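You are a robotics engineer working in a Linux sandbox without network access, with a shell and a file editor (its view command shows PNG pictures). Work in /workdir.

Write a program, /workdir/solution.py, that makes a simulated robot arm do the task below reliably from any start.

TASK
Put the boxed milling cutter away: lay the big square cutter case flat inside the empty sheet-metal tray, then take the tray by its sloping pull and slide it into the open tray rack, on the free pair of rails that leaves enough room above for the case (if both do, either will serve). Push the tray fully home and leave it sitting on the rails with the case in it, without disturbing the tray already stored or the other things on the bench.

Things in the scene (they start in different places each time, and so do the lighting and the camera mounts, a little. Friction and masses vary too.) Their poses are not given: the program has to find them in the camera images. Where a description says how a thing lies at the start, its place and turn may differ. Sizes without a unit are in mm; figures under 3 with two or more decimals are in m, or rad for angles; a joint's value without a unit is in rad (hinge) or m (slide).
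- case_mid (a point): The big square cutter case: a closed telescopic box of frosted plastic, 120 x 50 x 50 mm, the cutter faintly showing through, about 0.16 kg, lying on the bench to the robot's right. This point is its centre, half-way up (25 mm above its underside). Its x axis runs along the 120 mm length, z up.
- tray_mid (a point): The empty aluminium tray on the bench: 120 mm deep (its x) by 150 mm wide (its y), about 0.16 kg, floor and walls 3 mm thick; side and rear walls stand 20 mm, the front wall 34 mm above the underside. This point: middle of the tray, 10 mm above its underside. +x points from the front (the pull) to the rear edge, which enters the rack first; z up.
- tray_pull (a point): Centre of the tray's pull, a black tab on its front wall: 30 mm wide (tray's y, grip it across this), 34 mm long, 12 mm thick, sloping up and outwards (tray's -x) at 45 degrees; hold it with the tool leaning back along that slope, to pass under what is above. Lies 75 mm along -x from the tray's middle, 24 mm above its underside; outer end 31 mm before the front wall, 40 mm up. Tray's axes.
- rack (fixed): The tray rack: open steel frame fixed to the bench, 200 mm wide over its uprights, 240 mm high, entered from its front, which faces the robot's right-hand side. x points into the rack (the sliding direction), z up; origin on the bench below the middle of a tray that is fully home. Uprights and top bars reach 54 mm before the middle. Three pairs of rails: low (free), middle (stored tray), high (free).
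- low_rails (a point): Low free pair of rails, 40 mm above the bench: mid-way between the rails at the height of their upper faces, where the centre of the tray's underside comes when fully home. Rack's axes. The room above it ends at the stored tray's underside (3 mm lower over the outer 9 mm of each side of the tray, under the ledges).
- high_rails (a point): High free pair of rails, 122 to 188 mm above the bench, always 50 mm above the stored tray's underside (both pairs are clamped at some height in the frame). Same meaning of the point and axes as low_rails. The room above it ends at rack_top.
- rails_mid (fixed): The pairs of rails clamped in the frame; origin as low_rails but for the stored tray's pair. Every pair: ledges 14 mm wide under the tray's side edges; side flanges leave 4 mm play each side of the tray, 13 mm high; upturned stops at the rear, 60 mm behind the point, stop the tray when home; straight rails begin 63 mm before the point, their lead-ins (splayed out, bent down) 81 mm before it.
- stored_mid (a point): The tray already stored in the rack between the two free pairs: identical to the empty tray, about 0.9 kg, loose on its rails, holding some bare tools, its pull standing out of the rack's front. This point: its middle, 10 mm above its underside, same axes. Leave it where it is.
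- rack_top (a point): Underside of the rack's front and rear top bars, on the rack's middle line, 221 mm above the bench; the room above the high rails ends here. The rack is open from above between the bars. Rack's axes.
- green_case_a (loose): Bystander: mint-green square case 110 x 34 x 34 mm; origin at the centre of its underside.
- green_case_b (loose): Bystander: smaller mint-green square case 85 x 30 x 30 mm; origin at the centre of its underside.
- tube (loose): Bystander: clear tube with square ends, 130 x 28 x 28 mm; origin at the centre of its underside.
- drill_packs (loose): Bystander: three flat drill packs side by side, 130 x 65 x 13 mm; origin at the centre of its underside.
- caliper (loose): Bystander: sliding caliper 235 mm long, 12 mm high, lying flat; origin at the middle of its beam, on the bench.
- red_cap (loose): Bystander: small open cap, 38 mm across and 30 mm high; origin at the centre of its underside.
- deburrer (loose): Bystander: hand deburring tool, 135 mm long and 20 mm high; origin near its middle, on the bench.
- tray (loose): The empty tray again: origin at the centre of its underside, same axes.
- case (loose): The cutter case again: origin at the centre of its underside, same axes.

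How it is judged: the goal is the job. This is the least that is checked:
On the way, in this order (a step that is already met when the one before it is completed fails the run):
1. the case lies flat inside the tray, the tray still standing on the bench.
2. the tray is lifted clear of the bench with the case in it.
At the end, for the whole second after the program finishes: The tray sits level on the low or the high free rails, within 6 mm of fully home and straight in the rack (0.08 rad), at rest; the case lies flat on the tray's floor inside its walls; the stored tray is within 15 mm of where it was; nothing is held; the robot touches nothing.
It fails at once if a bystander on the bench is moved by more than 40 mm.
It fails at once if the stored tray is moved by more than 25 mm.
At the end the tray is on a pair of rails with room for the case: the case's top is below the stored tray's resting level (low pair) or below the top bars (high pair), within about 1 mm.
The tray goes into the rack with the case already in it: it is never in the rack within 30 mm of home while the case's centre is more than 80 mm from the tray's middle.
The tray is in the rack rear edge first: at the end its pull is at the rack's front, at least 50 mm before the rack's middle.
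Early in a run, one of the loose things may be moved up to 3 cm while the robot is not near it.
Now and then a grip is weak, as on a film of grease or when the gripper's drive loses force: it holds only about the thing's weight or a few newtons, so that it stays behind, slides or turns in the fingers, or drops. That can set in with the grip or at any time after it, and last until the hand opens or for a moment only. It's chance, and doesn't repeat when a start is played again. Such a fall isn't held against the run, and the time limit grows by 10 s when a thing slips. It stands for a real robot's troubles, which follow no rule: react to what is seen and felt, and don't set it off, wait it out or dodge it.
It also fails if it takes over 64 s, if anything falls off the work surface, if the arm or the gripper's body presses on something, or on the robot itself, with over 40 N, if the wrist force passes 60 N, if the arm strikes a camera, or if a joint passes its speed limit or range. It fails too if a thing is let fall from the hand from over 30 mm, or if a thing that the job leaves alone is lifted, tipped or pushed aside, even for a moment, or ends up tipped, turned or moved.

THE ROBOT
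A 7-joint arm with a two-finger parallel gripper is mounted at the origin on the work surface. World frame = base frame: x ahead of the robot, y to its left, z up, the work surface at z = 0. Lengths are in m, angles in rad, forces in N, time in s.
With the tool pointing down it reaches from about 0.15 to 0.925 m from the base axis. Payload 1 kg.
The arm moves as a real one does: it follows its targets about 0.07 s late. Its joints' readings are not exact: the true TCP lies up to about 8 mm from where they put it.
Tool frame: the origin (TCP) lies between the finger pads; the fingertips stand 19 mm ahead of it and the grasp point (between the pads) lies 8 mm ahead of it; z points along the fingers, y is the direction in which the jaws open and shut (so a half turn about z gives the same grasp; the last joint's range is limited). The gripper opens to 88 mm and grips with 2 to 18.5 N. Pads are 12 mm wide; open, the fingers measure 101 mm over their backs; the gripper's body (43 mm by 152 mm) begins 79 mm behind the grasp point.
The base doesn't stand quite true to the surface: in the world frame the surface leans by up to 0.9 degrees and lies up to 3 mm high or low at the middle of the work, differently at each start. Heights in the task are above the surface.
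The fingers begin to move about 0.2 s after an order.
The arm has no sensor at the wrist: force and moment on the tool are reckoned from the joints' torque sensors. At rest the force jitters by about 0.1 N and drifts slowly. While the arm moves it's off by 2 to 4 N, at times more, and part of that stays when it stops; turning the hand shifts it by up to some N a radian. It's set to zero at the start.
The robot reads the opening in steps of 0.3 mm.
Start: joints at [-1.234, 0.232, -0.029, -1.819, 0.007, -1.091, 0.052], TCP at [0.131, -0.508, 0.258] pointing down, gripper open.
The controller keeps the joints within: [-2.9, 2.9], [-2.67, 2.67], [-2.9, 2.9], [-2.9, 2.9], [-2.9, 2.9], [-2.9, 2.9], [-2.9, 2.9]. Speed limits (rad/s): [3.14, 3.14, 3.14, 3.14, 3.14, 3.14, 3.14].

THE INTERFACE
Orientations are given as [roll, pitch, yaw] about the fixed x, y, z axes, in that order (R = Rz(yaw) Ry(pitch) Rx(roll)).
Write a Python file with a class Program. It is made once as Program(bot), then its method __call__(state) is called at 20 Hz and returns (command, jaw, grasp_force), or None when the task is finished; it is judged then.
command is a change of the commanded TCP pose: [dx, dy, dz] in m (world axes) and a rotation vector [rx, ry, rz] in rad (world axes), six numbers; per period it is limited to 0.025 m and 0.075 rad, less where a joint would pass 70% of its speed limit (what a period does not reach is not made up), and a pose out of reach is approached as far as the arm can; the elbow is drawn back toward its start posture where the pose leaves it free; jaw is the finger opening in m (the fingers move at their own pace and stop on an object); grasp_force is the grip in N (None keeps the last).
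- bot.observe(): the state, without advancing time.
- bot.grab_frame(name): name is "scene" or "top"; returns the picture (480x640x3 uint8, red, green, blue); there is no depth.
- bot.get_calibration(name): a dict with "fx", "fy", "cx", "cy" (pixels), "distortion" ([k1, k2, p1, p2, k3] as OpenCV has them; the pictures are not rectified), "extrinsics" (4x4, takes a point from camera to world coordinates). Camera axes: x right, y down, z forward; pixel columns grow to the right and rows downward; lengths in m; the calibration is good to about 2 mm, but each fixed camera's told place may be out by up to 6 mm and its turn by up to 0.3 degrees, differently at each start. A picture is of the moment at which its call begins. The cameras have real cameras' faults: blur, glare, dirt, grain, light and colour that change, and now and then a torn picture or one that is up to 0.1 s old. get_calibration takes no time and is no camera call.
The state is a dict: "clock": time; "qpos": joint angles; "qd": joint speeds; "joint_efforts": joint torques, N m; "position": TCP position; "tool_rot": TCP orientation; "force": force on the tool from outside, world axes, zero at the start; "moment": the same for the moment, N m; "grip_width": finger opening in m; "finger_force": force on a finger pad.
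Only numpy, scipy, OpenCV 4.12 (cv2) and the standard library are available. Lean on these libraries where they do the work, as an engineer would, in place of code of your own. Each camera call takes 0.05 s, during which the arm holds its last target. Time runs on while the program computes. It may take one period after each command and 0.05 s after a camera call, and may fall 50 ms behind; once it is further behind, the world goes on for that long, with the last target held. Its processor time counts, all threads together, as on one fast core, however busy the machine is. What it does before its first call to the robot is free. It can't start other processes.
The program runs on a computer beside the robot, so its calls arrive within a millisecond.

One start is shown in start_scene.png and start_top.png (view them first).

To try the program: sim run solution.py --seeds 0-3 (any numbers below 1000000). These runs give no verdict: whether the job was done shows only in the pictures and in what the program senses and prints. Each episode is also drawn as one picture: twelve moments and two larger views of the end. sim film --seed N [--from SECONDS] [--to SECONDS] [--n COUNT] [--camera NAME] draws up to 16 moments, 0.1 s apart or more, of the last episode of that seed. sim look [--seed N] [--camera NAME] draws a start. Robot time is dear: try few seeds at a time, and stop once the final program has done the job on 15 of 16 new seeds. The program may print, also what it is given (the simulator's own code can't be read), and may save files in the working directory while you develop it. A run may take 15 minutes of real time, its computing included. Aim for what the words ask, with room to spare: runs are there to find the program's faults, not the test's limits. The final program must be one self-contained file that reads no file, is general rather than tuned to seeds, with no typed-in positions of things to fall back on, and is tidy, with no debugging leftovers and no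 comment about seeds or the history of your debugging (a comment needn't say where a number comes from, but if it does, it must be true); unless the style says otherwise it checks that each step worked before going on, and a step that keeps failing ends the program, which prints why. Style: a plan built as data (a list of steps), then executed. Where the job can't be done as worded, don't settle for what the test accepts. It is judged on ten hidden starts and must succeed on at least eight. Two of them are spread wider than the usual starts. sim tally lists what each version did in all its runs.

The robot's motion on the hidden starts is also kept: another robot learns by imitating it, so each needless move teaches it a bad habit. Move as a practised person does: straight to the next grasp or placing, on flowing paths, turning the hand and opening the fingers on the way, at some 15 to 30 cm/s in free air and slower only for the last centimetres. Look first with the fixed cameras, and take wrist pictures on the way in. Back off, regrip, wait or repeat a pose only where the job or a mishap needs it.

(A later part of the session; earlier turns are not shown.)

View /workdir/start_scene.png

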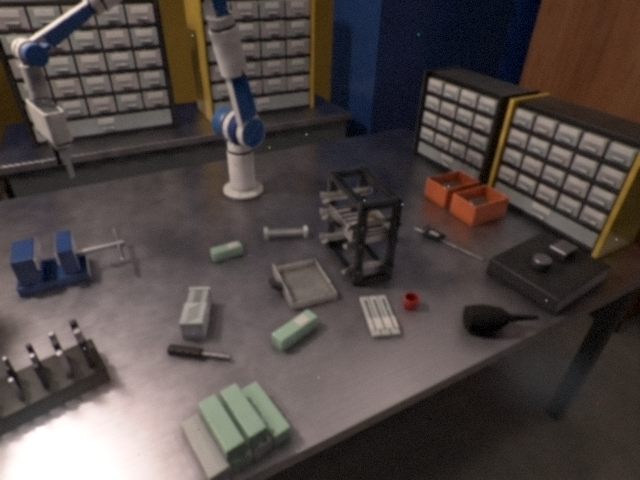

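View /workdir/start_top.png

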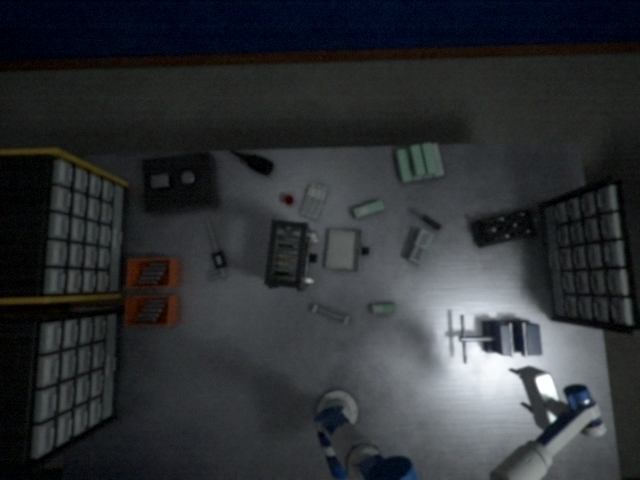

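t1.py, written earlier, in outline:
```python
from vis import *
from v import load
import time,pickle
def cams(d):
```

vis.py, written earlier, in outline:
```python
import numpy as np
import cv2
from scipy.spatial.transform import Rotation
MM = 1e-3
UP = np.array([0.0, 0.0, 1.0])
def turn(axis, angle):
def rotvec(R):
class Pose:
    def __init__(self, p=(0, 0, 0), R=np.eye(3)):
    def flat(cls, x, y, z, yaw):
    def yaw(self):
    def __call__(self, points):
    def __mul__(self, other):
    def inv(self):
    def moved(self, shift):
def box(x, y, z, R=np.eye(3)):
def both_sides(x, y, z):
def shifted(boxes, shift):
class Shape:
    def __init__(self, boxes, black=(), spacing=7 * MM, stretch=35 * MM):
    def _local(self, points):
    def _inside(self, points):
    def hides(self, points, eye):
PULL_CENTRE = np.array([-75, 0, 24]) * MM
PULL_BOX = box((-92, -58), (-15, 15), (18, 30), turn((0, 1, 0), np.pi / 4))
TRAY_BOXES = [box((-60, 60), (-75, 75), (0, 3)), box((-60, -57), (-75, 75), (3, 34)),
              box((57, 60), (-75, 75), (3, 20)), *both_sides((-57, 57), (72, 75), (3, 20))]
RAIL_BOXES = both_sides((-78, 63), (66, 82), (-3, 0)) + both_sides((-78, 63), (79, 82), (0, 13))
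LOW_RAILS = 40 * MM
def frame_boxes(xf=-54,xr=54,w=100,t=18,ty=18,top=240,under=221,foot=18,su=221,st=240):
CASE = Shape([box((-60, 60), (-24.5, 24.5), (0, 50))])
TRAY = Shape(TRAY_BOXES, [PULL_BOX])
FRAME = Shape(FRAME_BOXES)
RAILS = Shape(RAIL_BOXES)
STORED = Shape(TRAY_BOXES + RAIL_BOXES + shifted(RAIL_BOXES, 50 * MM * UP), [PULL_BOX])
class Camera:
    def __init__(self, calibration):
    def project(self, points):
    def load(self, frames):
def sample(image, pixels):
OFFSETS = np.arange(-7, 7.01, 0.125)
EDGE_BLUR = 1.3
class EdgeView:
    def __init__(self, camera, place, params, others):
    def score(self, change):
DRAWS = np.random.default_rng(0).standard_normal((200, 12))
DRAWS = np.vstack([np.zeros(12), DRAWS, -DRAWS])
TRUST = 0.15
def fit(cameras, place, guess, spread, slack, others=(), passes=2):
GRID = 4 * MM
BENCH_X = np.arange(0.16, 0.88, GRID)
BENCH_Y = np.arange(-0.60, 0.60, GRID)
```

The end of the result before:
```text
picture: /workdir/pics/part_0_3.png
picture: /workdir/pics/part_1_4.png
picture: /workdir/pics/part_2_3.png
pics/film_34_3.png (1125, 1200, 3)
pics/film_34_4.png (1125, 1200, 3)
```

```bash
cd /workdir; python3 -c "
import cv2,numpy as np
a=[cv2.imread('pics/part_%s.png'%n) for n in ('0_3','1_4','2_3')]; print([x.shape for x in a])
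h,w=a[0].shape[:2]; k=w/2/640
def cr(im,j,x,y): return cv2.resize(im[int((y-45)*k):int((y+45)*k),int((j*640+x-60)*k):int((j*640+x+60)*k)],(840,630),interpolation=cv2.INTER_CUBIC)
cv2.imwrite('pics/a.png',np.vstack([np.hstack([cr(a[0],0,300,275),cr(a[0],1,300,275)]),np.hstack([cr(a[1],0,290,315),cr(a[1],1,280,290)]),np.hstack([cr(a[2],0,355,240),cr(a[2],1,355,240)])]))"
```

View /workdir/pics/a.png

```text
[(450, 1200, 3), (450, 1200, 3), (450, 1200, 3)]
```

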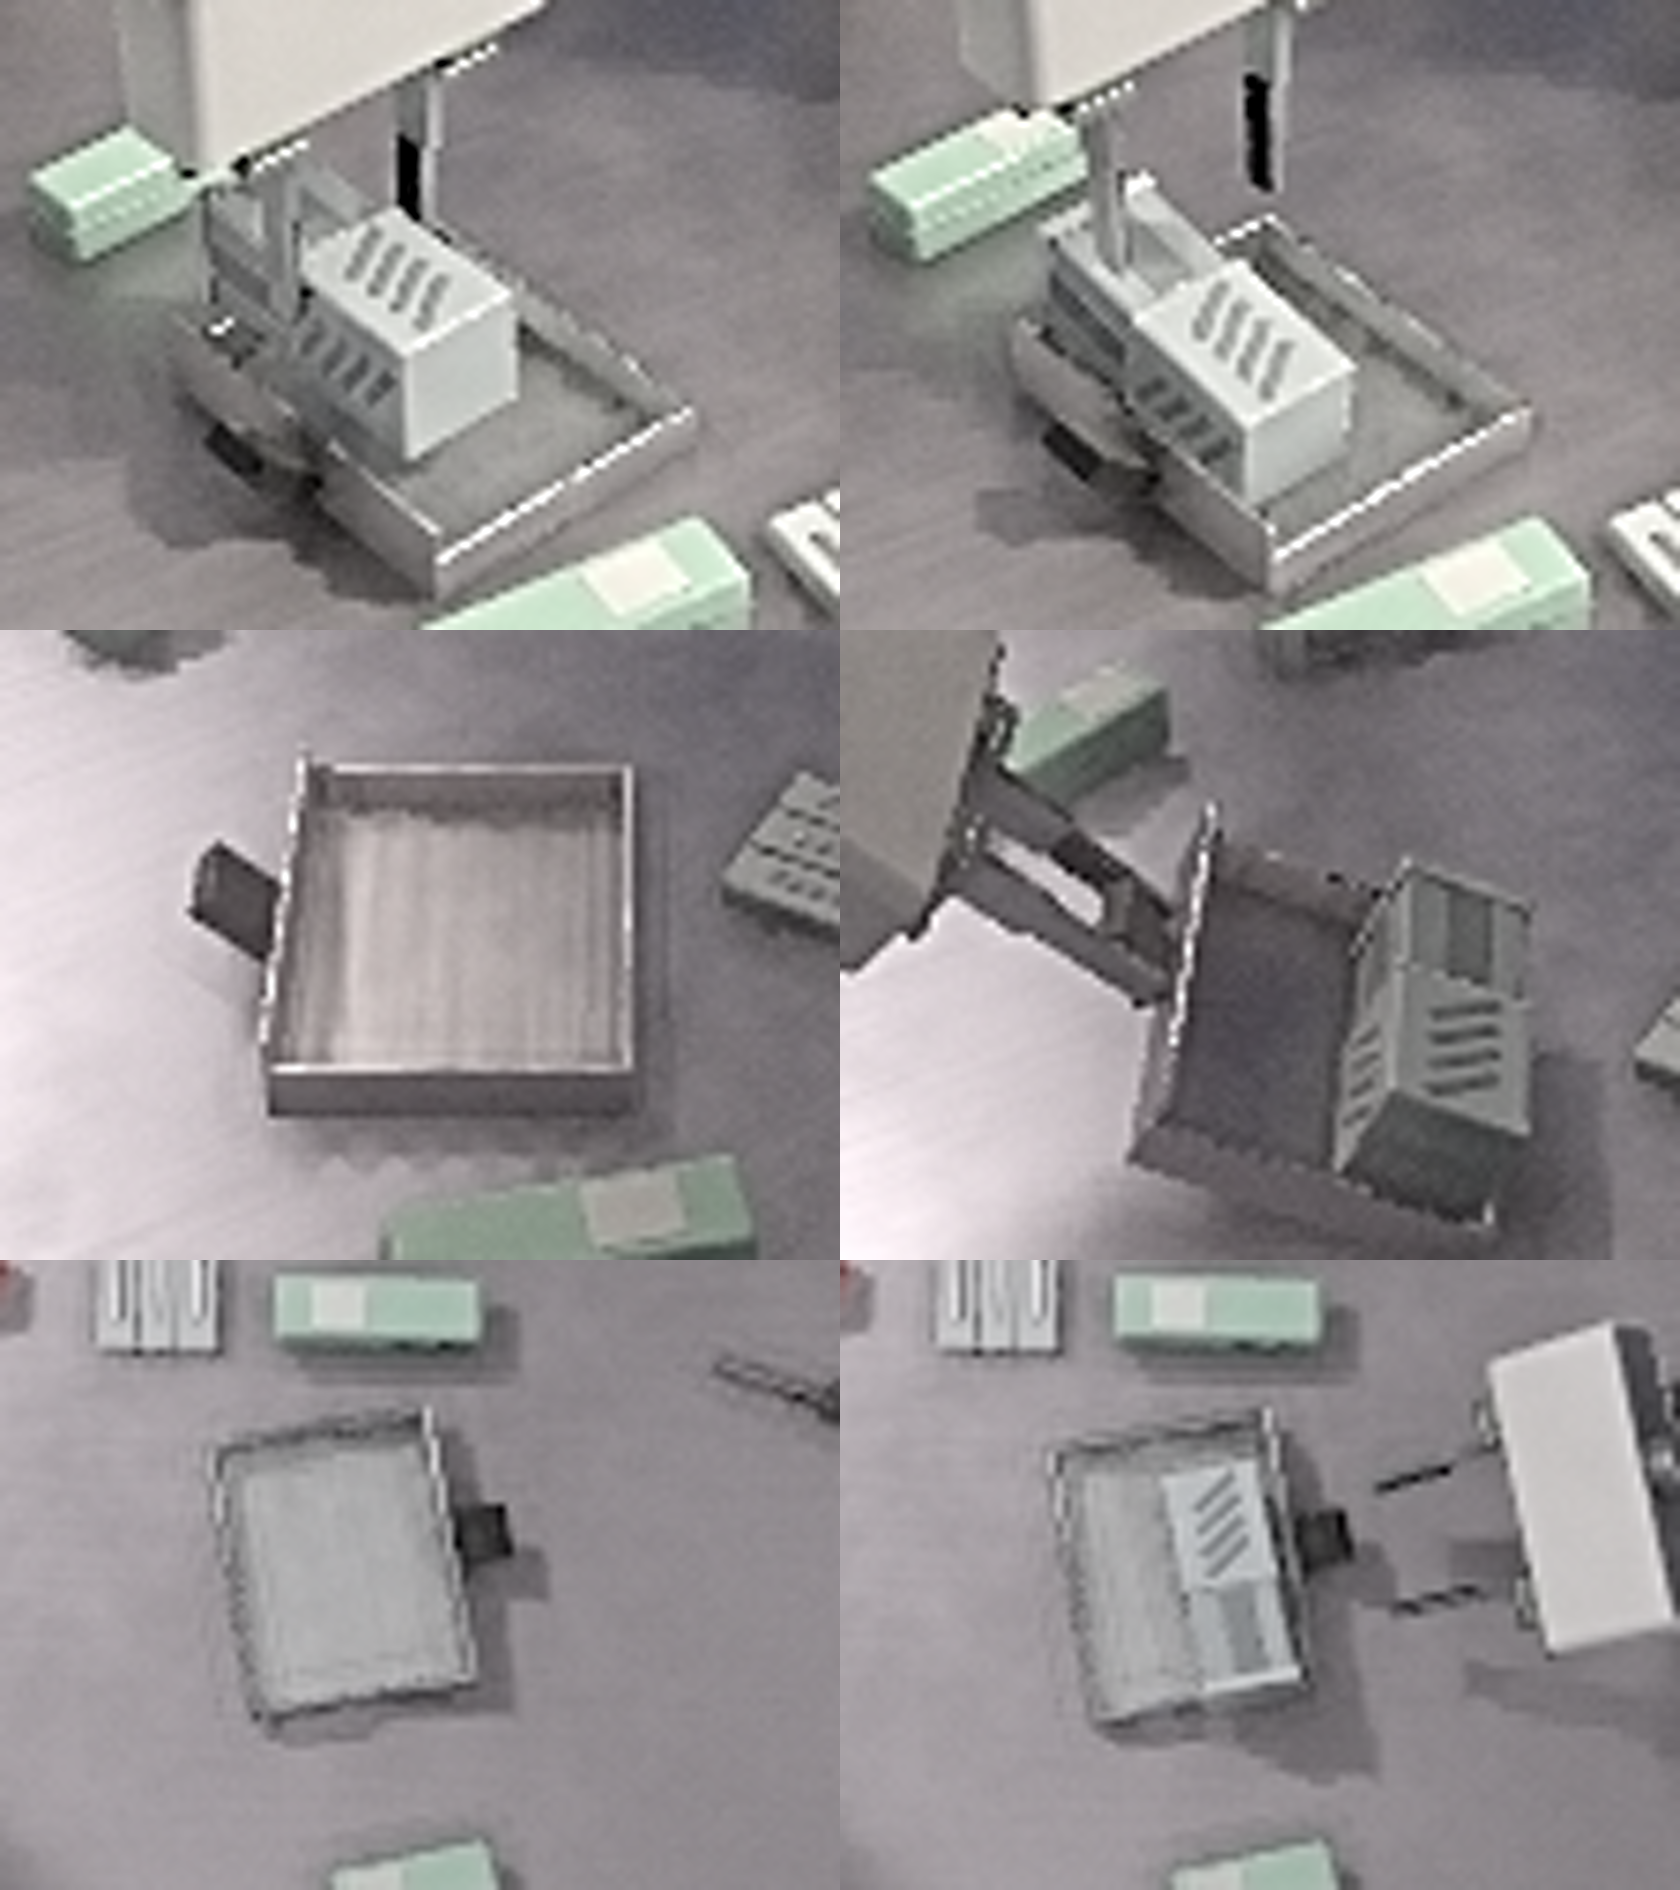

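```bash
cd /workdir; export OMP_NUM_THREADS=1 OPENBLAS_NUM_THREADS=1; cat > t7.py <<'E'
from t1 import *
def body(z0=-71,L=66,a=21.5,b=76): return Shape([box((-a,a),(-b,b),(z0-L,z0))])
def HP(st): return Pose(st['position'],Rotation.from_euler('xyz',st['tool_rot']).as_matrix())
Ls=[pickle.load(open('logs/e%d.pkl'%i,'rb')) for i in (0,1)]
def run(B,verbose=False):
  tot=0;ims=[]
  for L in Ls:
    cs=[Camera(c) for c in L['cal']]
    for tag,fr,st in L['shots']:
        for c,f in zip(cs,fr): c.load(f)
        H=HP(st)
        p,s,sc,l=fit(cs,lambda p:[(B,H.moved(p))],np.zeros(3),[.007]*3,1.5,passes=3); tot+=sc
        if verbose:
            print(tag,(p*1e3).round(1),s.round(1),(sc/l).round(2))
            if tag in('abovetray','atpull'): ims.append(np.vstack([draw(cs[k],[(B,H.moved(p))],s*k,size=48,Z=5) for k in(0,1)]))
  if verbose: cv2.imwrite('pics/a.png',np.hstack(ims)[...,::-1])
  return tot
if __name__=='__main__':
  for L in (56,60,63,66,69,72): print(L,run(body(L=L)))
  for a,b in((20,76),(23,76),(21.5,74),(21.5,78)): print(a,b,run(body(a=a,b=b)))
  run(body(),True)
E
python3 t7.py
```

View /workdir/pics/a.png

```text
56 [3286.00669739 5095.89554413]
60 [3354.23747501 5339.05272823]
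63 [3540.18339459 5990.73491062]
66 [3775.23786607 6508.93302067]
69 [4122.78462769 7100.7349609 ]
72 [4284.12273983 7380.01037935]
20 76 [3731.35145247 6446.33712458]
23 76 [3834.7781613  6387.03391023]
21.5 74 [3727.64012206 6607.47391917]
21.5 78 [3701.74284045 6342.69782199]
start [ 1.7 -4.4  6.8] [3.  1.4] [0.8  0.64]
abovecase [1.9 1.5 9. ] [ 1.2 -0.6] [0.4  0.92]
atcase [0.7 2.1 8.1] [ 1.  -0.6] [0.41 0.89]
gripped [1.3 2.  8.4] [ 0.9 -0.6] [0.37 0.88]
lifted [2.1 1.8 9. ] [ 1.3 -0.7] [0.39 0.95]
abovetray [ 1.4  0.7 10.7] [-0.  -0.4] [0.51 0.85]
down [ 2.7  1.4 10.9] [-0.3 -0.8] [0.54 0.88]
released [ 1.4  1.2 10.3] [-0.2 -0.5] [0.51 0.84]
prepull [ 5.3 -5.6  4.5] [ 1.8 -0.4] [1.09 0.84]
atpull [ 4.4 -5.2  3.8] [ 2.  -0.4] [1.1  0.88]
pullgripped [ 4.9 -5.5  3.7] [ 2.  -0.5] [1.09 0.88]
traylift [ 5.1 -5.3  4.5] [ 1.5 -0.4] [1.1  0.81]
traylift2 [ 5.1 -5.2  4.7] [ 1.5 -0.3] [1.09 0.82]
start [ 2.7  1.3 10.9] [-0.5 -0.8] [0.54 0.56]
abovecase [-3.6  7.5  9.8] [-0.7 -0.1] [0.48 1.06]
atcase [-4.   7.2  9.2] [-0.1 -0.3] [0.49 1.04]
gripped [-3.7  6.7  9.4] [ 0.1 -0.4] [0.51 1.  ]
lifted [-2.7  7.1 10. ] [-0.5 -0.5] [0.55 1.  ]
abovetray [-5.   6.   8.6] [ 0.8 -0.9] [0.67 0.76]
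down [-4.8  5.4  8.9] [ 0.2 -0.9] [0.7  0.68]
released [-4.5  5.8  8.7] [ 0.9 -1.1] [0.67 0.74]
prepull [-11.2   3.8   7.3] [-0.7 -1.3] [0.93 0.72]
atpull [-10.    3.5   8. ] [-0.3 -1.2] [0.92 0.77]
pullgripped [-10.3   3.6   7.8] [-0.4 -1.2] [0.83 0.78]
traylift [-8.6  3.3  8.3] [-0.3 -1.3] [0.66 0.69]
traylift2 [-8.8  3.4  8.4] [-0.4 -1.3] [0.67 0.71]
```

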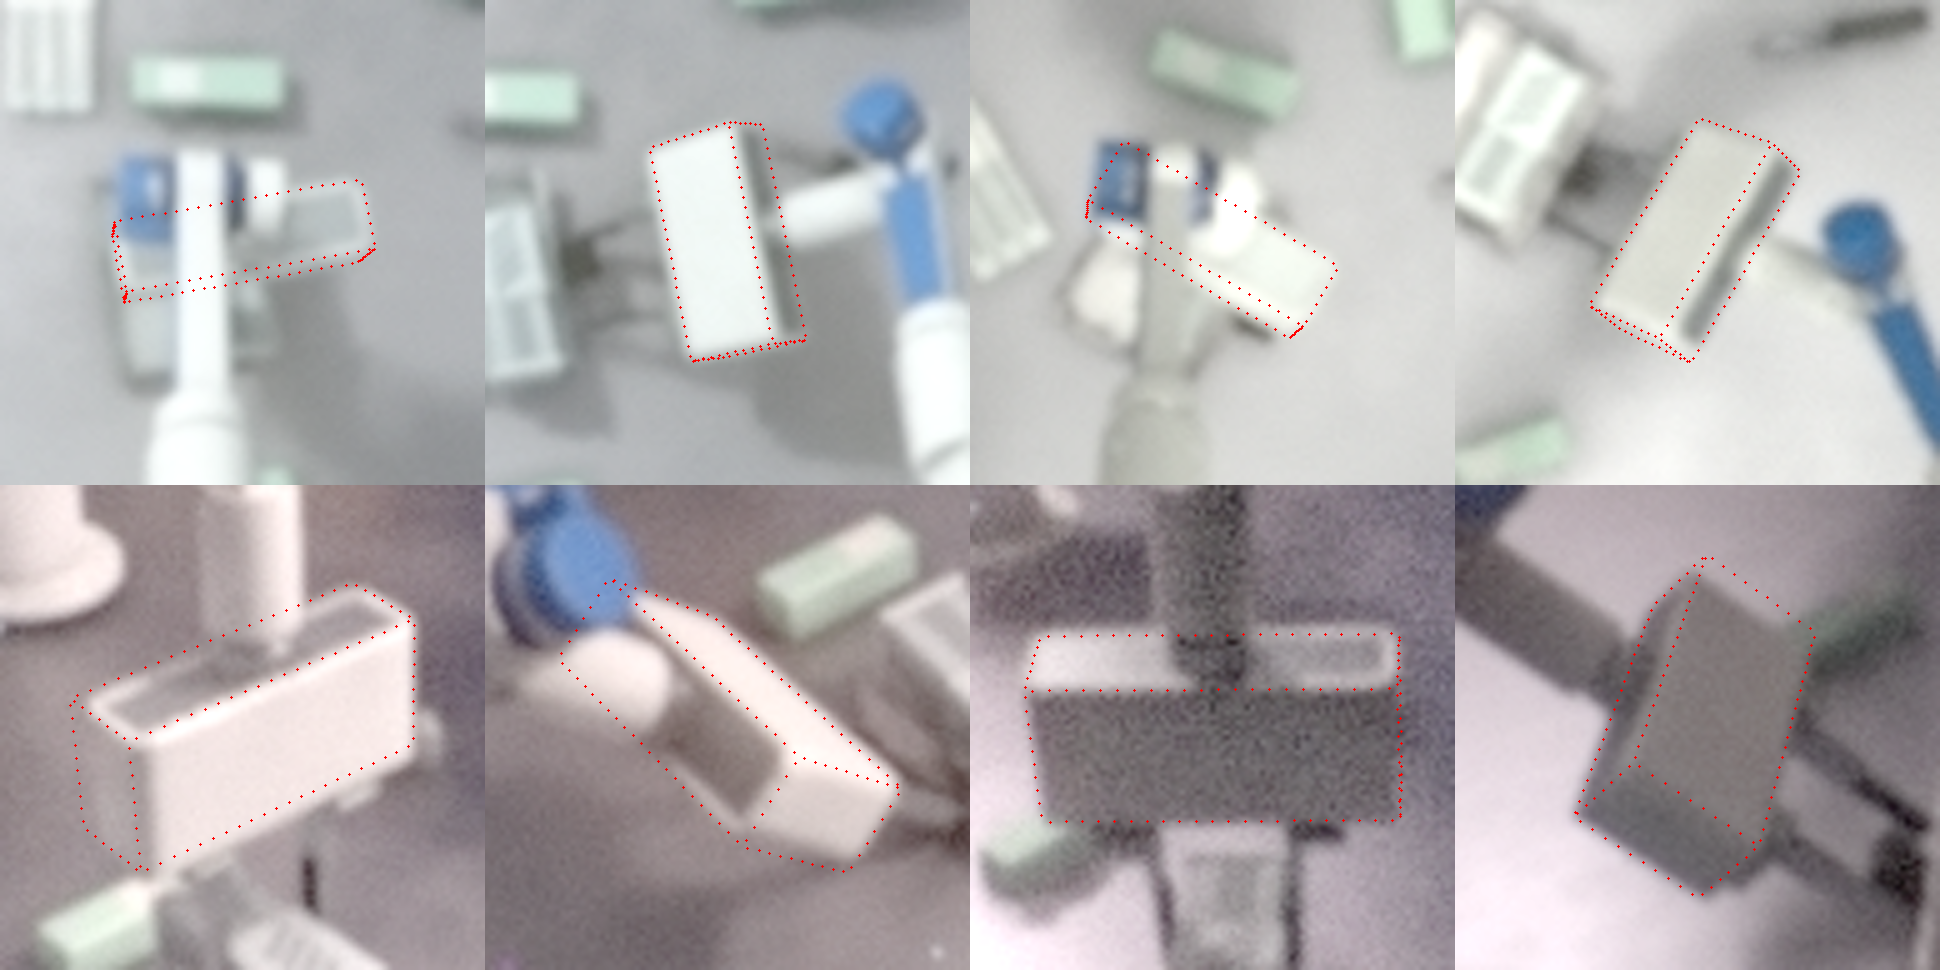

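```bash
cd /workdir; export OMP_NUM_THREADS=1 OPENBLAS_NUM_THREADS=1; cat > t8.py <<'E'
from t7 import *
def body(z0=-78,L=72,a=21.5,b=76,ins=5):
    z1=z0-L
    return Shape([box((-a,a),(-b,b),(z1,z0)),box((-a+ins,a-ins),(-b+ins,b-ins),(z1-.5,z1)),box((-18,18),(-18,18),(z1-100,z1-.5))][:2 if ins else 1])
if __name__=='__main__':
  for kw in [dict(L=L,ins=i) for L in(70,72,74,76,78) for i in(0,5)]+[dict(ins=3),dict(ins=7),dict(a=20.5),dict(b=75),dict(b=74)]: print(kw,run(body(**kw)))
  B=body(ins=0); ims=[]
  for L,tag,k in[(0,'abovecase',1),(0,'released',1),(1,'released',1),(1,'abovecase',1),(0,'prepull',0),(1,'prepull',0)]:
    L=Ls[L]; cs=[Camera(c) for c in L['cal']]; _,fr,st=[s for s in L['shots'] if s[0]==tag][0]
    for c,f in zip(cs,fr): c.load(f)
    H=HP(st); p,s,sc,l=fit(cs,lambda p:[(B,H.moved(p))],np.zeros(3),[.007]*3,1.5,passes=3); print(p.round(4),s)
    Y,Z=np.meshgrid(np.arange(-80,80,.25),np.arange(-160,40,.25))
    a=sample(cs[k].grey,cs[k].project(H.moved(p)(np.stack([0*Y,Y,Z],-1)*MM))+s*k)
    a=cv2.cvtColor(cv2.normalize(a**.5,None,0,255,cv2.NORM_MINMAX).astype(np.uint8),cv2.COLOR_GRAY2BGR)
    w=st['grip_width']*500
    for g in(-1,1): cv2.rectangle(a,(int((80+g*w)*4),89*4),(int((80+g*(w+6.5))*4),179*4),(0,0,255))
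    ims.append(a)
  cv2.imwrite('pics/a.png',np.vstack([np.hstack(ims[:3]),np.hstack(ims[3:])]))
E
python3 t8.py
```

View /workdir/pics/a.png

```text
{'L': 70, 'ins': 0} [4226.71676392 7280.23466149]
{'L': 70, 'ins': 5} [5912.23800159 8843.96848088]
{'L': 72, 'ins': 0} [4293.34497448 7386.52624316]
{'L': 72, 'ins': 5} [5811.34685987 8594.9652114 ]
{'L': 74, 'ins': 0} [4317.28079624 7316.31396753]
{'L': 74, 'ins': 5} [5698.30817562 8275.52368885]
{'L': 76, 'ins': 0} [4275.55487332 7147.89323455]
{'L': 76, 'ins': 5} [5512.73119037 8075.21196957]
{'L': 78, 'ins': 0} [4100.01574575 6979.23598865]
{'L': 78, 'ins': 5} [5215.49982186 7889.09106528]
{'ins': 3} [5322.30511138 8474.50481916]
{'ins': 7} [5874.44271483 8729.12456417]
{'a': 20.5} [5821.60003112 8704.650976  ]
{'b': 75} [5792.8787673  8764.41641488]
{'b': 74} [5717.19397505 8804.06434785]
[0.0066 0.0002 0.0007] [1.47068384 0.20340627]
[0.0012 0.0012 0.0003] [-0.1323514   0.84820332]
[-0.0046  0.0058 -0.0019] [ 0.76655049 -0.89623101]
[-0.0049  0.0075 -0.0039] [-1.21800834 -0.81448814]
[ 0.0036  0.0016 -0.0003] [ 1.24581948 -0.09178808]
[-0.0096  0.008   0.0005] [ 0.83703673 -0.60341021]
```

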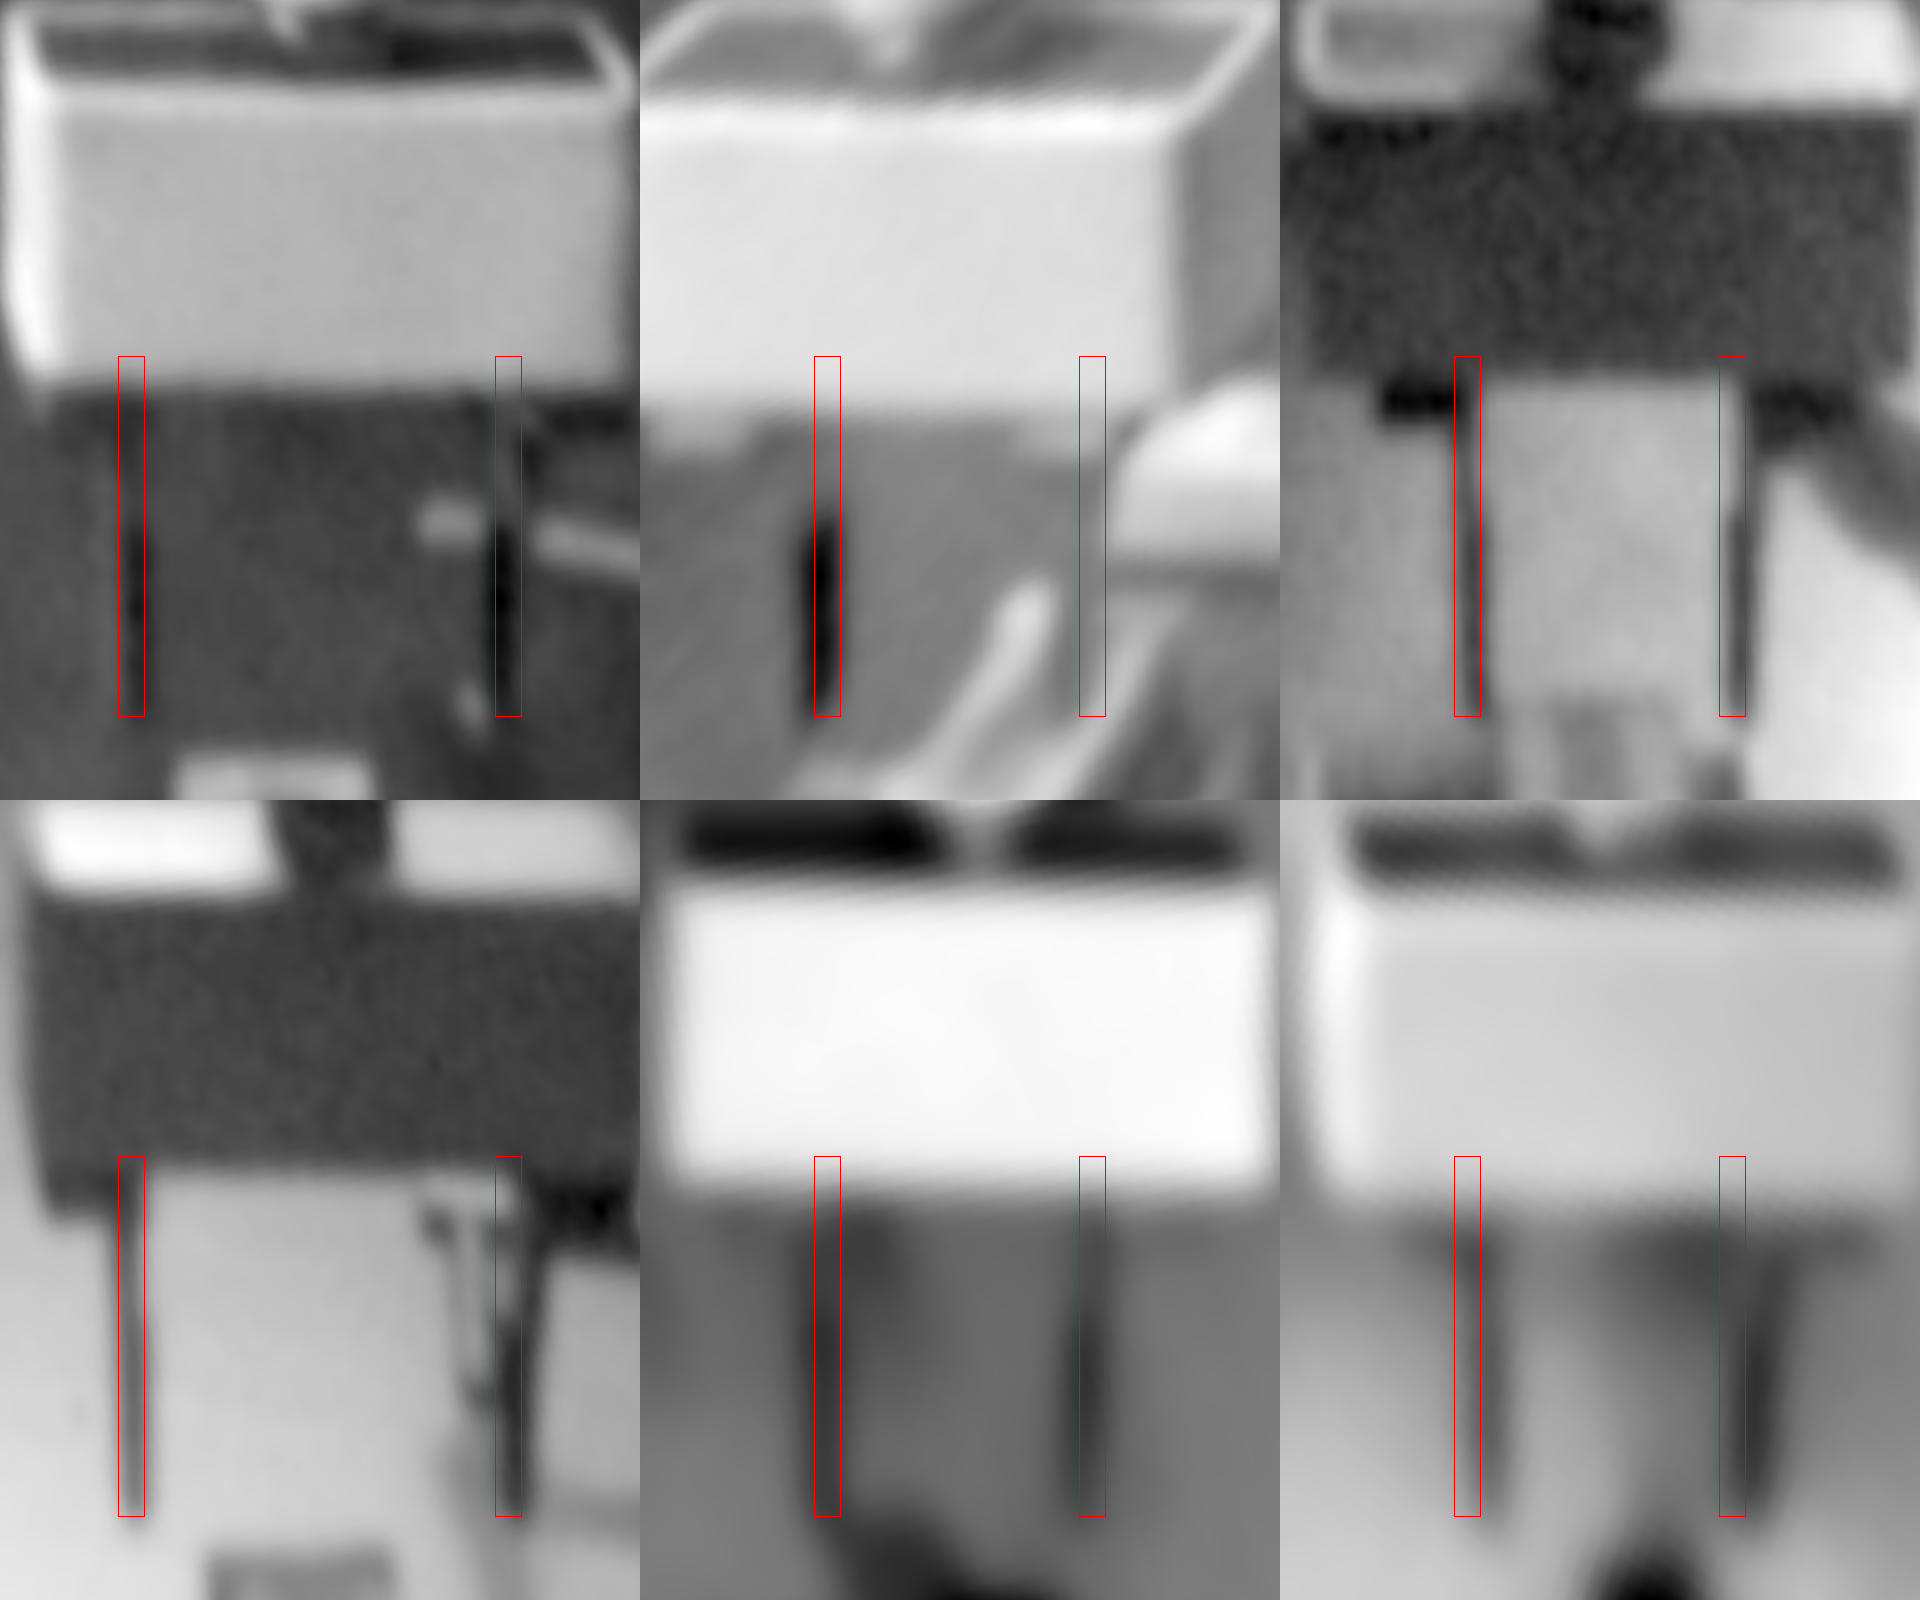

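```bash
cd /workdir; export OMP_NUM_THREADS=1 OPENBLAS_NUM_THREADS=1; cat > t9.py <<'E'
from t8 import *
import vis
vis.BLACK=0
B=body(z0=-77,L=70,ins=6); ims=[]
T0=Pose((0,0,0),np.diag([1.,-1,-1])@turn((0,1,0),np.pi/4))
for L in Ls:
  cs=[Camera(c) for c in L['cal']]
  for tag,fr,st in L['shots'][-3:]:
    for c,f in zip(cs,fr): c.load(f)
    H=HP(st); p,s,sc,l=fit(cs,lambda p:[(B,H.moved(p))],np.zeros(3),[.007]*3,1.5,passes=3); H=H.moved(p)
    def pl(p):
        T=H*Pose((p[0],0,.008+p[1]))*T0*Pose(R=turn((0,1,0),p[2]))*Pose(-PULL_CENTRE)
        return [(TRAY,T),(CASE,T*Pose.flat(p[3],p[4],.003,np.pi/2))]
    c0=cs[1].centre.copy(); cs[1].centre=c0+s
    r=max((fit(cs,pl,[0,0,a,x,0],[.004,.004,.08,.012,.008],.3,others=[(B,H)],passes=3) for a in(0,.15,.3,.45) for x in(-.015,.02)),key=lambda r:r[2].sum())
    print(tag,p.round(4),r[0].round(4),r[2])
    ims.append(np.vstack([draw(c,pl(r[0]),size=50,Z=6,others=[(B,H)]) for c in cs])); cs[1].centre=c0
cv2.imwrite('pics/a.png',np.hstack([ims[0],ims[2],ims[3],ims[4]])[...,::-1])
for st,v,j in Ls[1]['log'][-75:-20]: print(round(st['clock'],2),(st['position']-v[:3]).round(4),v[2].round(4),st['force'].round(1),st['moment'].round(2),st['grip_width'].__round__(4),round(st['finger_force'],1))
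E
python3 t9.py
```

View /workdir/pics/a.png

```text
pullgripped [ 0.0033  0.0011 -0.0004] [-0.0015 -0.0032  0.0265 -0.0084  0.0079] [259.29770105 283.95531324]
traylift [0.0034 0.0012 0.0003] [-2.000e-04  8.100e-03  4.394e-01  3.150e-02  8.900e-03] [334.00708433 343.93116741]
traylift2 [0.0032 0.0012 0.0005] [-1.00e-04  7.10e-03  4.48e-01  3.05e-02  7.20e-03] [433.14744508 334.86019644]
pullgripped [-0.0064  0.0065  0.0035] [ 0.0074  0.0105  0.4111  0.0349 -0.01  ] [372.96155005 311.69167528]
traylift [-0.0055  0.0063  0.0035] [-0.004   0.0035  0.1646 -0.0151 -0.0014] [302.03509044 454.64868282]
traylift2 [-0.0054  0.0067  0.0037] [-0.0054  0.006   0.4295 -0.0027 -0.0039] [323.35482922 316.05164373]
17.62 [ 0.     -0.0005  0.0007] 0.0297 [5.5 0.5 0.5] [-0.11 -0.7  -0.24] 0.0484 0.0
17.68 [ 0.0002 -0.0006  0.0007] 0.0297 [6.6 0.1 0.4] [-0.15 -0.78 -0.35] 0.0398 0.3
17.73 [ 0.0003 -0.0008  0.0008] 0.0297 [6.1 0.3 0. ] [-0.14 -0.73 -0.28] 0.0306 0.3
17.77 [ 0.0002 -0.0007  0.0008] 0.0297 [6.  0.2 0.6] [-0.13 -0.85 -0.29] 0.03 18.3
17.82 [ 0.0002 -0.0007  0.0008] 0.0297 [6.  0.3 0.4] [-0.16 -0.83 -0.28] 0.03 18.3
17.88 [ 0.0002 -0.0007  0.0008] 0.0297 [5.9 0.2 0.3] [-0.15 -0.82 -0.3 ] 0.03 18.3
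17.93 [ 0.0002 -0.0007  0.0008] 0.0297 [6.  0.1 0.5] [-0.15 -0.83 -0.3 ] 0.03 18.3
17.98 [ 0.0002 -0.0007  0.0008] 0.0297 [6.  0.1 0.5] [-0.16 -0.84 -0.3 ] 0.03 18.3
18.02 [ 0.0002 -0.0007  0.0008] 0.0297 [ 6.  -0.1  0.6] [-0.16 -0.84 -0.31] 0.03 18.3
18.07 [ 0.0002 -0.0007  0.0008] 0.0297 [5.9 0.  0.7] [-0.15 -0.86 -0.31] 0.03 18.3
18.12 [ 0.0002 -0.0007  0.0008] 0.0297 [ 6.1 -0.   0.7] [-0.16 -0.87 -0.32] 0.03 18.3
18.18 [ 0.0002 -0.0007  0.0008] 0.0297 [ 6.  -0.2  0.8] [-0.16 -0.85 -0.33] 0.03 18.3
18.23 [ 0.0002 -0.0007  0.0008] 0.0297 [ 6.  -0.3  0.9] [-0.17 -0.86 -0.32] 0.03 18.3
18.27 [ 0.0002 -0.0007  0.0008] 0.0297 [ 5.9 -0.3  1. ] [-0.15 -0.89 -0.32] 0.03 18.3
18.32 [ 0.0002 -0.0007  0.0008] 0.0297 [ 6.  -0.3  1.1] [-0.16 -0.89 -0.32] 0.03 18.3
18.57 [ 0.0002 -0.0006  0.0008] 0.0297 [ 6.  -0.5  0.6] [-0.21 -0.88 -0.37] 0.03 18.3
18.62 [ 0.0001 -0.0004  0.0003] 0.0302 [ 6.4 -0.3  0.3] [-0.24 -0.89 -0.4 ] 0.03 18.3
18.68 [-0.0001 -0.0002 -0.0007] 0.0313 [ 6.3 -0.  -1.4] [-0.38 -0.79 -0.38] 0.03 18.4
18.73 [-0.0006 -0.     -0.0021] 0.0331 [ 6.2  0.4 -2. ] [-0.4  -0.73 -0.33] 0.03 18.4
18.77 [-0.001   0.0002 -0.0036] 0.0359 [ 6.2  0.5 -2.3] [-0.46 -0.63 -0.31] 0.03 18.3
18.82 [-0.0013  0.0003 -0.0049] 0.0394 [ 5.8  1.1 -3.7] [-0.5  -0.36 -0.22] 0.03 18.3
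18.88 [-0.0014  0.0003 -0.006 ] 0.0438 [ 5.8  0.7 -3.3] [-0.57 -0.42 -0.26] 0.03 18.4
18.93 [-0.0013  0.0002 -0.0067] 0.0487 [ 5.4  0.6 -3. ] [-0.61 -0.37 -0.22] 0.03 18.5
18.98 [-0.0011  0.0001 -0.0072] 0.0541 [ 5.8  0.4 -3.8] [-0.73 -0.39 -0.26] 0.03 18.5
19.02 [-0.0009 -0.     -0.0073] 0.0597 [ 5.8  0.  -3.9] [-0.83 -0.35 -0.27] 0.03 18.5
19.07 [-0.0006 -0.0002 -0.0071] 0.0652 [ 5.5  0.3 -4.1] [-0.78 -0.29 -0.24] 0.03 18.5
19.12 [-0.0004 -0.0003 -0.0066] 0.0706 [ 5.3  0.4 -4.6] [-0.76 -0.24 -0.23] 0.03 18.5
19.18 [-0.0002 -0.0003 -0.0058] 0.0755 [ 6.1  1.3 -4.5] [-0.61 -0.38 -0.21] 0.03 18.5
19.23 [-0.     -0.0004 -0.0048] 0.0799 [ 5.7  1.  -4.1] [-0.65 -0.31 -0.22] 0.03 18.5
19.27 [ 0.0001 -0.0004 -0.0038] 0.0834 [ 5.8  1.1 -4.2] [-0.63 -0.33 -0.2 ] 0.03 18.5
19.32 [ 0.0002 -0.0004 -0.0027] 0.0862 [ 6.   0.8 -4.4] [-0.67 -0.35 -0.24] 0.03 18.5
19.38 [ 0.0002 -0.0004 -0.0016] 0.0881 [ 5.7  0.6 -3.5] [-0.67 -0.36 -0.22] 0.03 18.5
19.43 [ 0.0002 -0.0004 -0.0006] 0.0891 [ 5.8  0.6 -3.6] [-0.67 -0.37 -0.24] 0.03 18.5
19.48 [ 0.0001 -0.0004  0.0002] 0.0896 [ 5.9  0.8 -3.4] [-0.64 -0.39 -0.23] 0.03 18.5
19.52 [ 0.0001 -0.0004  0.0007] 0.0897 [ 6.   1.  -3.5] [-0.6  -0.41 -0.23] 0.03 18.5
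19.57 [-0.     -0.0004  0.0007] 0.0897 [ 6.   1.4 -3.6] [-0.58 -0.39 -0.21] 0.03 18.5
19.62 [-0.0001 -0.0003  0.0006] 0.0897 [ 6.   1.4 -3.6] [-0.58 -0.41 -0.2 ] 0.03 18.5
19.68 [-0.0002 -0.0003  0.0004] 0.0897 [ 6.   1.3 -3.5] [-0.58 -0.42 -0.19] 0.03 18.5
19.73 [-0.0002 -0.0003  0.0004] 0.0897 [ 6.   1.2 -3.4] [-0.58 -0.41 -0.18] 0.03 18.5
19.77 [-0.0001 -0.0003  0.0004] 0.0897 [ 5.9  1.3 -3.5] [-0.56 -0.41 -0.17] 0.03 18.5
20.02 [ 0.     -0.0003  0.0006] 0.0897 [ 5.9  1.5 -3.5] [-0.56 -0.39 -0.18] 0.03 18.5
20.07 [ 0.     -0.0002  0.0007] 0.0897 [ 5.8  1.5 -3.3] [-0.54 -0.38 -0.18] 0.03 18.5
20.12 [ 0.     -0.0003  0.0007] 0.0897 [ 5.7  1.6 -3.5] [-0.54 -0.37 -0.18] 0.03 18.5
20.18 [ 0.     -0.0004  0.0007] 0.0897 [ 5.8  1.6 -3.3] [-0.53 -0.38 -0.16] 0.03 18.5
20.23 [ 0.     -0.0005  0.0007] 0.0897 [ 5.8  1.6 -3.3] [-0.53 -0.38 -0.17] 0.03 18.5
20.27 [ 0.     -0.0005  0.0007] 0.0897 [ 5.7  1.7 -3.2] [-0.53 -0.39 -0.17] 0.03 18.5
20.32 [ 0.     -0.0005  0.0007] 0.0897 [ 5.8  1.6 -3.3] [-0.53 -0.41 -0.18] 0.03 18.5
20.38 [ 0.0001 -0.0004  0.0007] 0.0897 [ 5.8  1.5 -3.4] [-0.53 -0.4  -0.16] 0.03 18.5
20.43 [ 0.0001 -0.0004  0.0007] 0.0897 [ 5.9  1.6 -3.3] [-0.51 -0.41 -0.16] 0.03 18.5
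20.48 [ 0.0001 -0.0003  0.0007] 0.0897 [ 6.   1.8 -3.3] [-0.5  -0.4  -0.15] 0.03 18.5
20.52 [ 0.0001 -0.0003  0.0007] 0.0897 [ 6.   1.7 -3.4] [-0.51 -0.42 -0.18] 0.03 18.5
20.57 [ 0.0001 -0.0003  0.0007] 0.0897 [ 5.9  1.7 -3.1] [-0.51 -0.41 -0.17] 0.03 18.5
20.62 [ 0.0001 -0.0003  0.0007] 0.0897 [ 5.9  1.7 -3.2] [-0.51 -0.42 -0.17] 0.03 18.5
20.68 [ 0.0001 -0.0004  0.0007] 0.0897 [ 5.8  1.7 -3.2] [-0.5  -0.4  -0.17] 0.03 18.5
20.73 [ 0.0001 -0.0004  0.0007] 0.0897 [ 5.9  1.7 -3.3] [-0.53 -0.41 -0.16] 0.03 18.5
```

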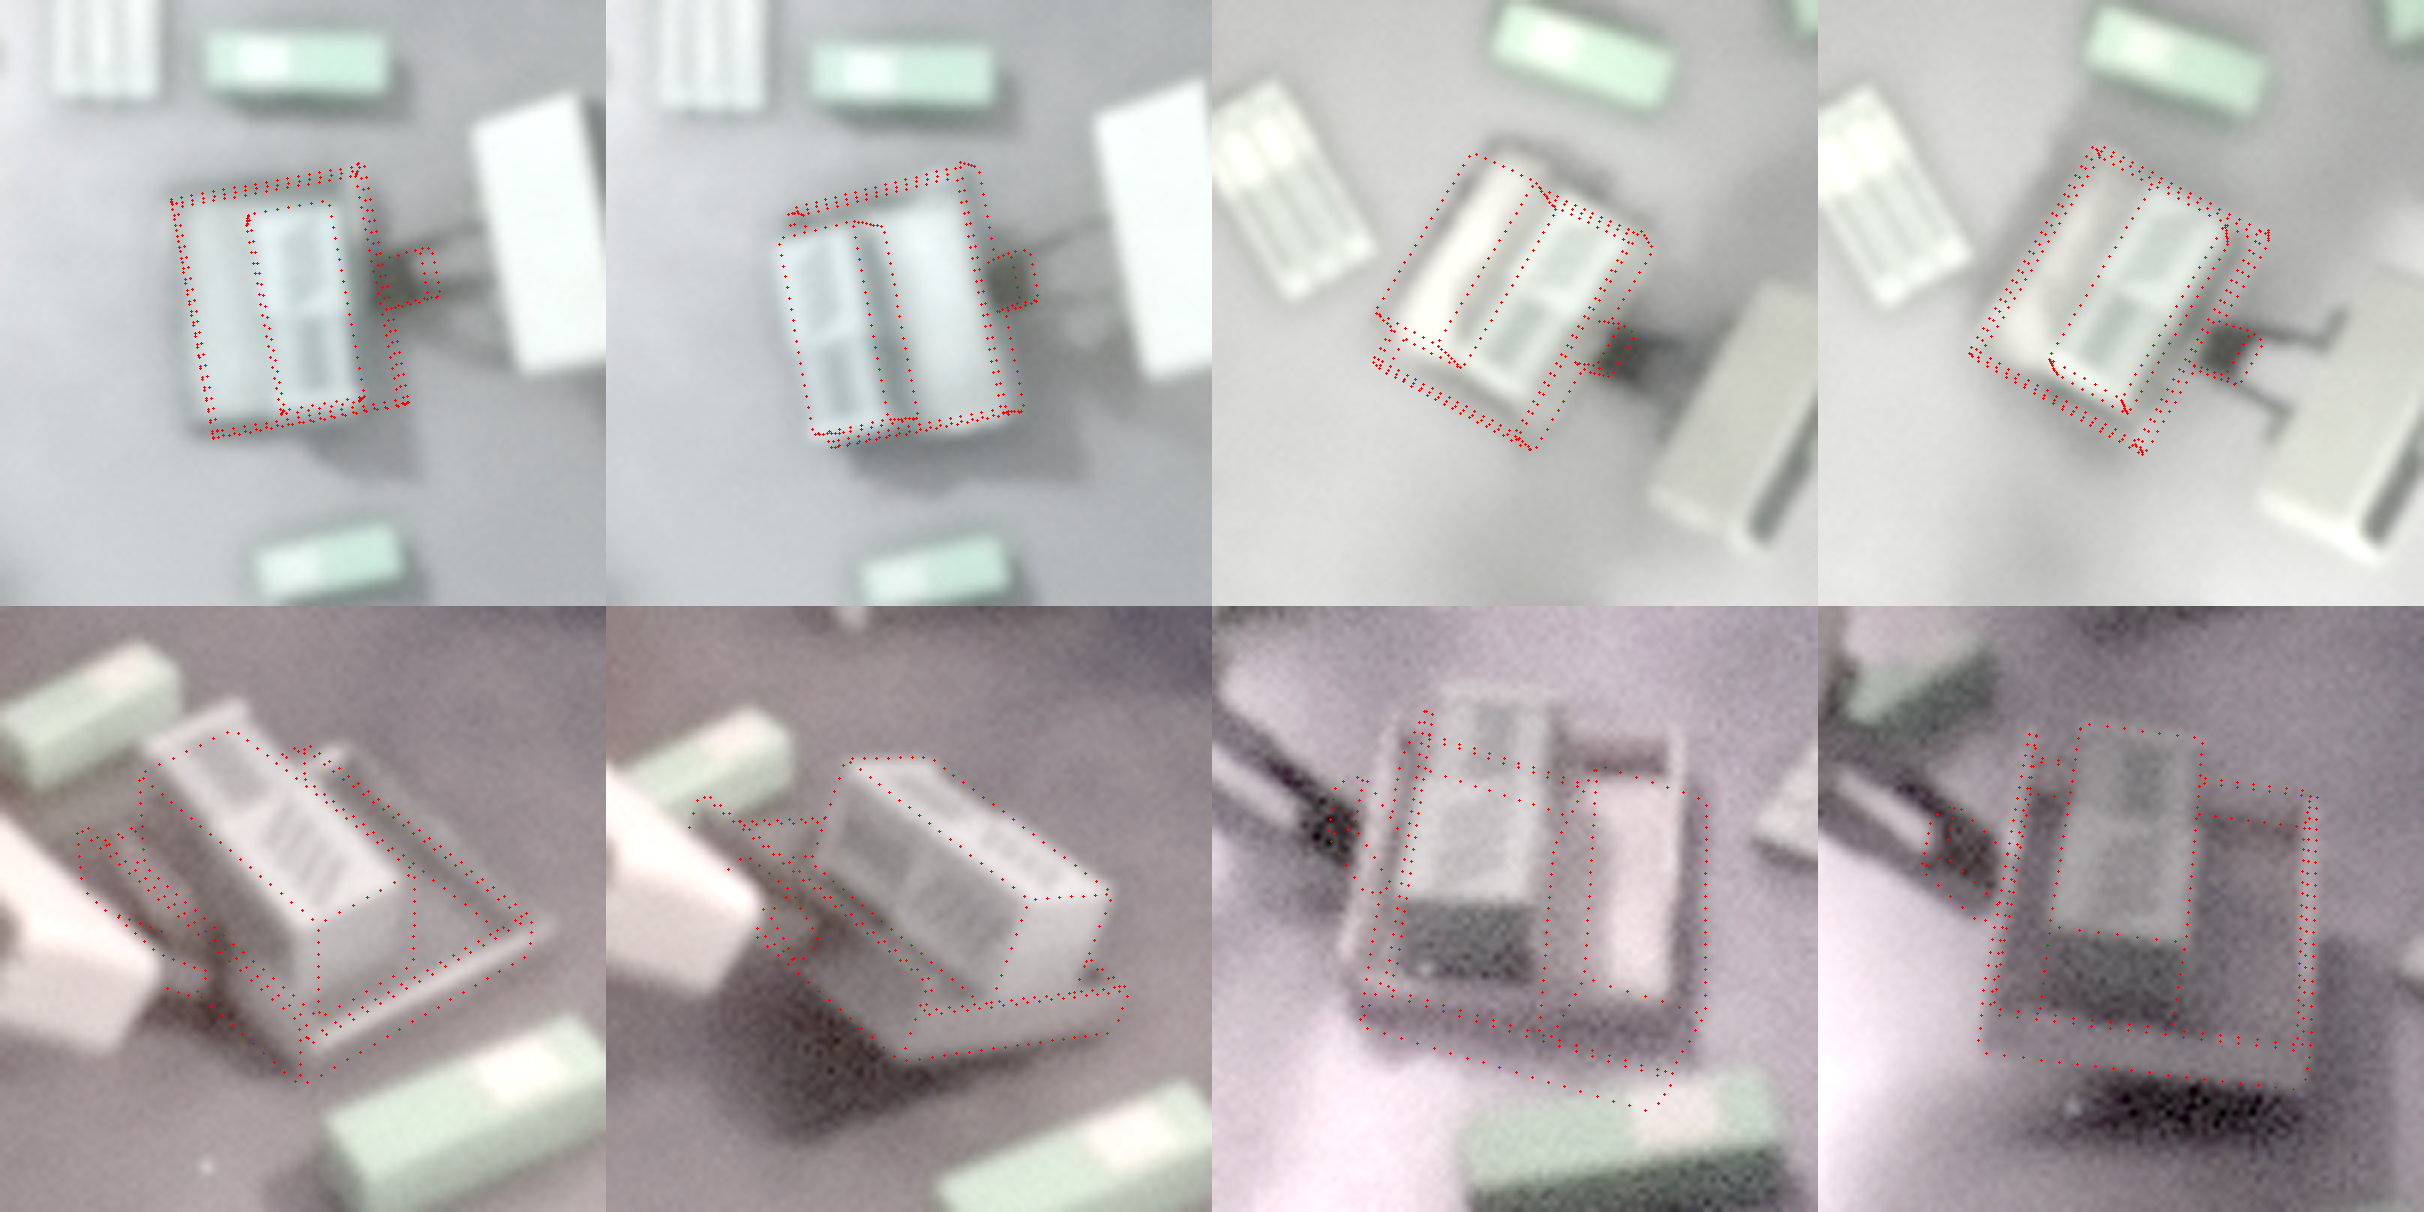

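```bash
cd /workdir; time sim film --seed 7 --from 0 --to 0.1 --n 1 --camera top; f=$(ls -t pics/part*|head -1); python3 -c "
import cv2;print(cv2.imread('$f').shape)"; cp $f pics/a.png
```

View /workdir/pics/a.png

```text
picture: /workdir/pics/part_3_7.png
(450, 1200, 3)

real	0m0.479s
user	0m0.017s
sys	0m0.009s
```

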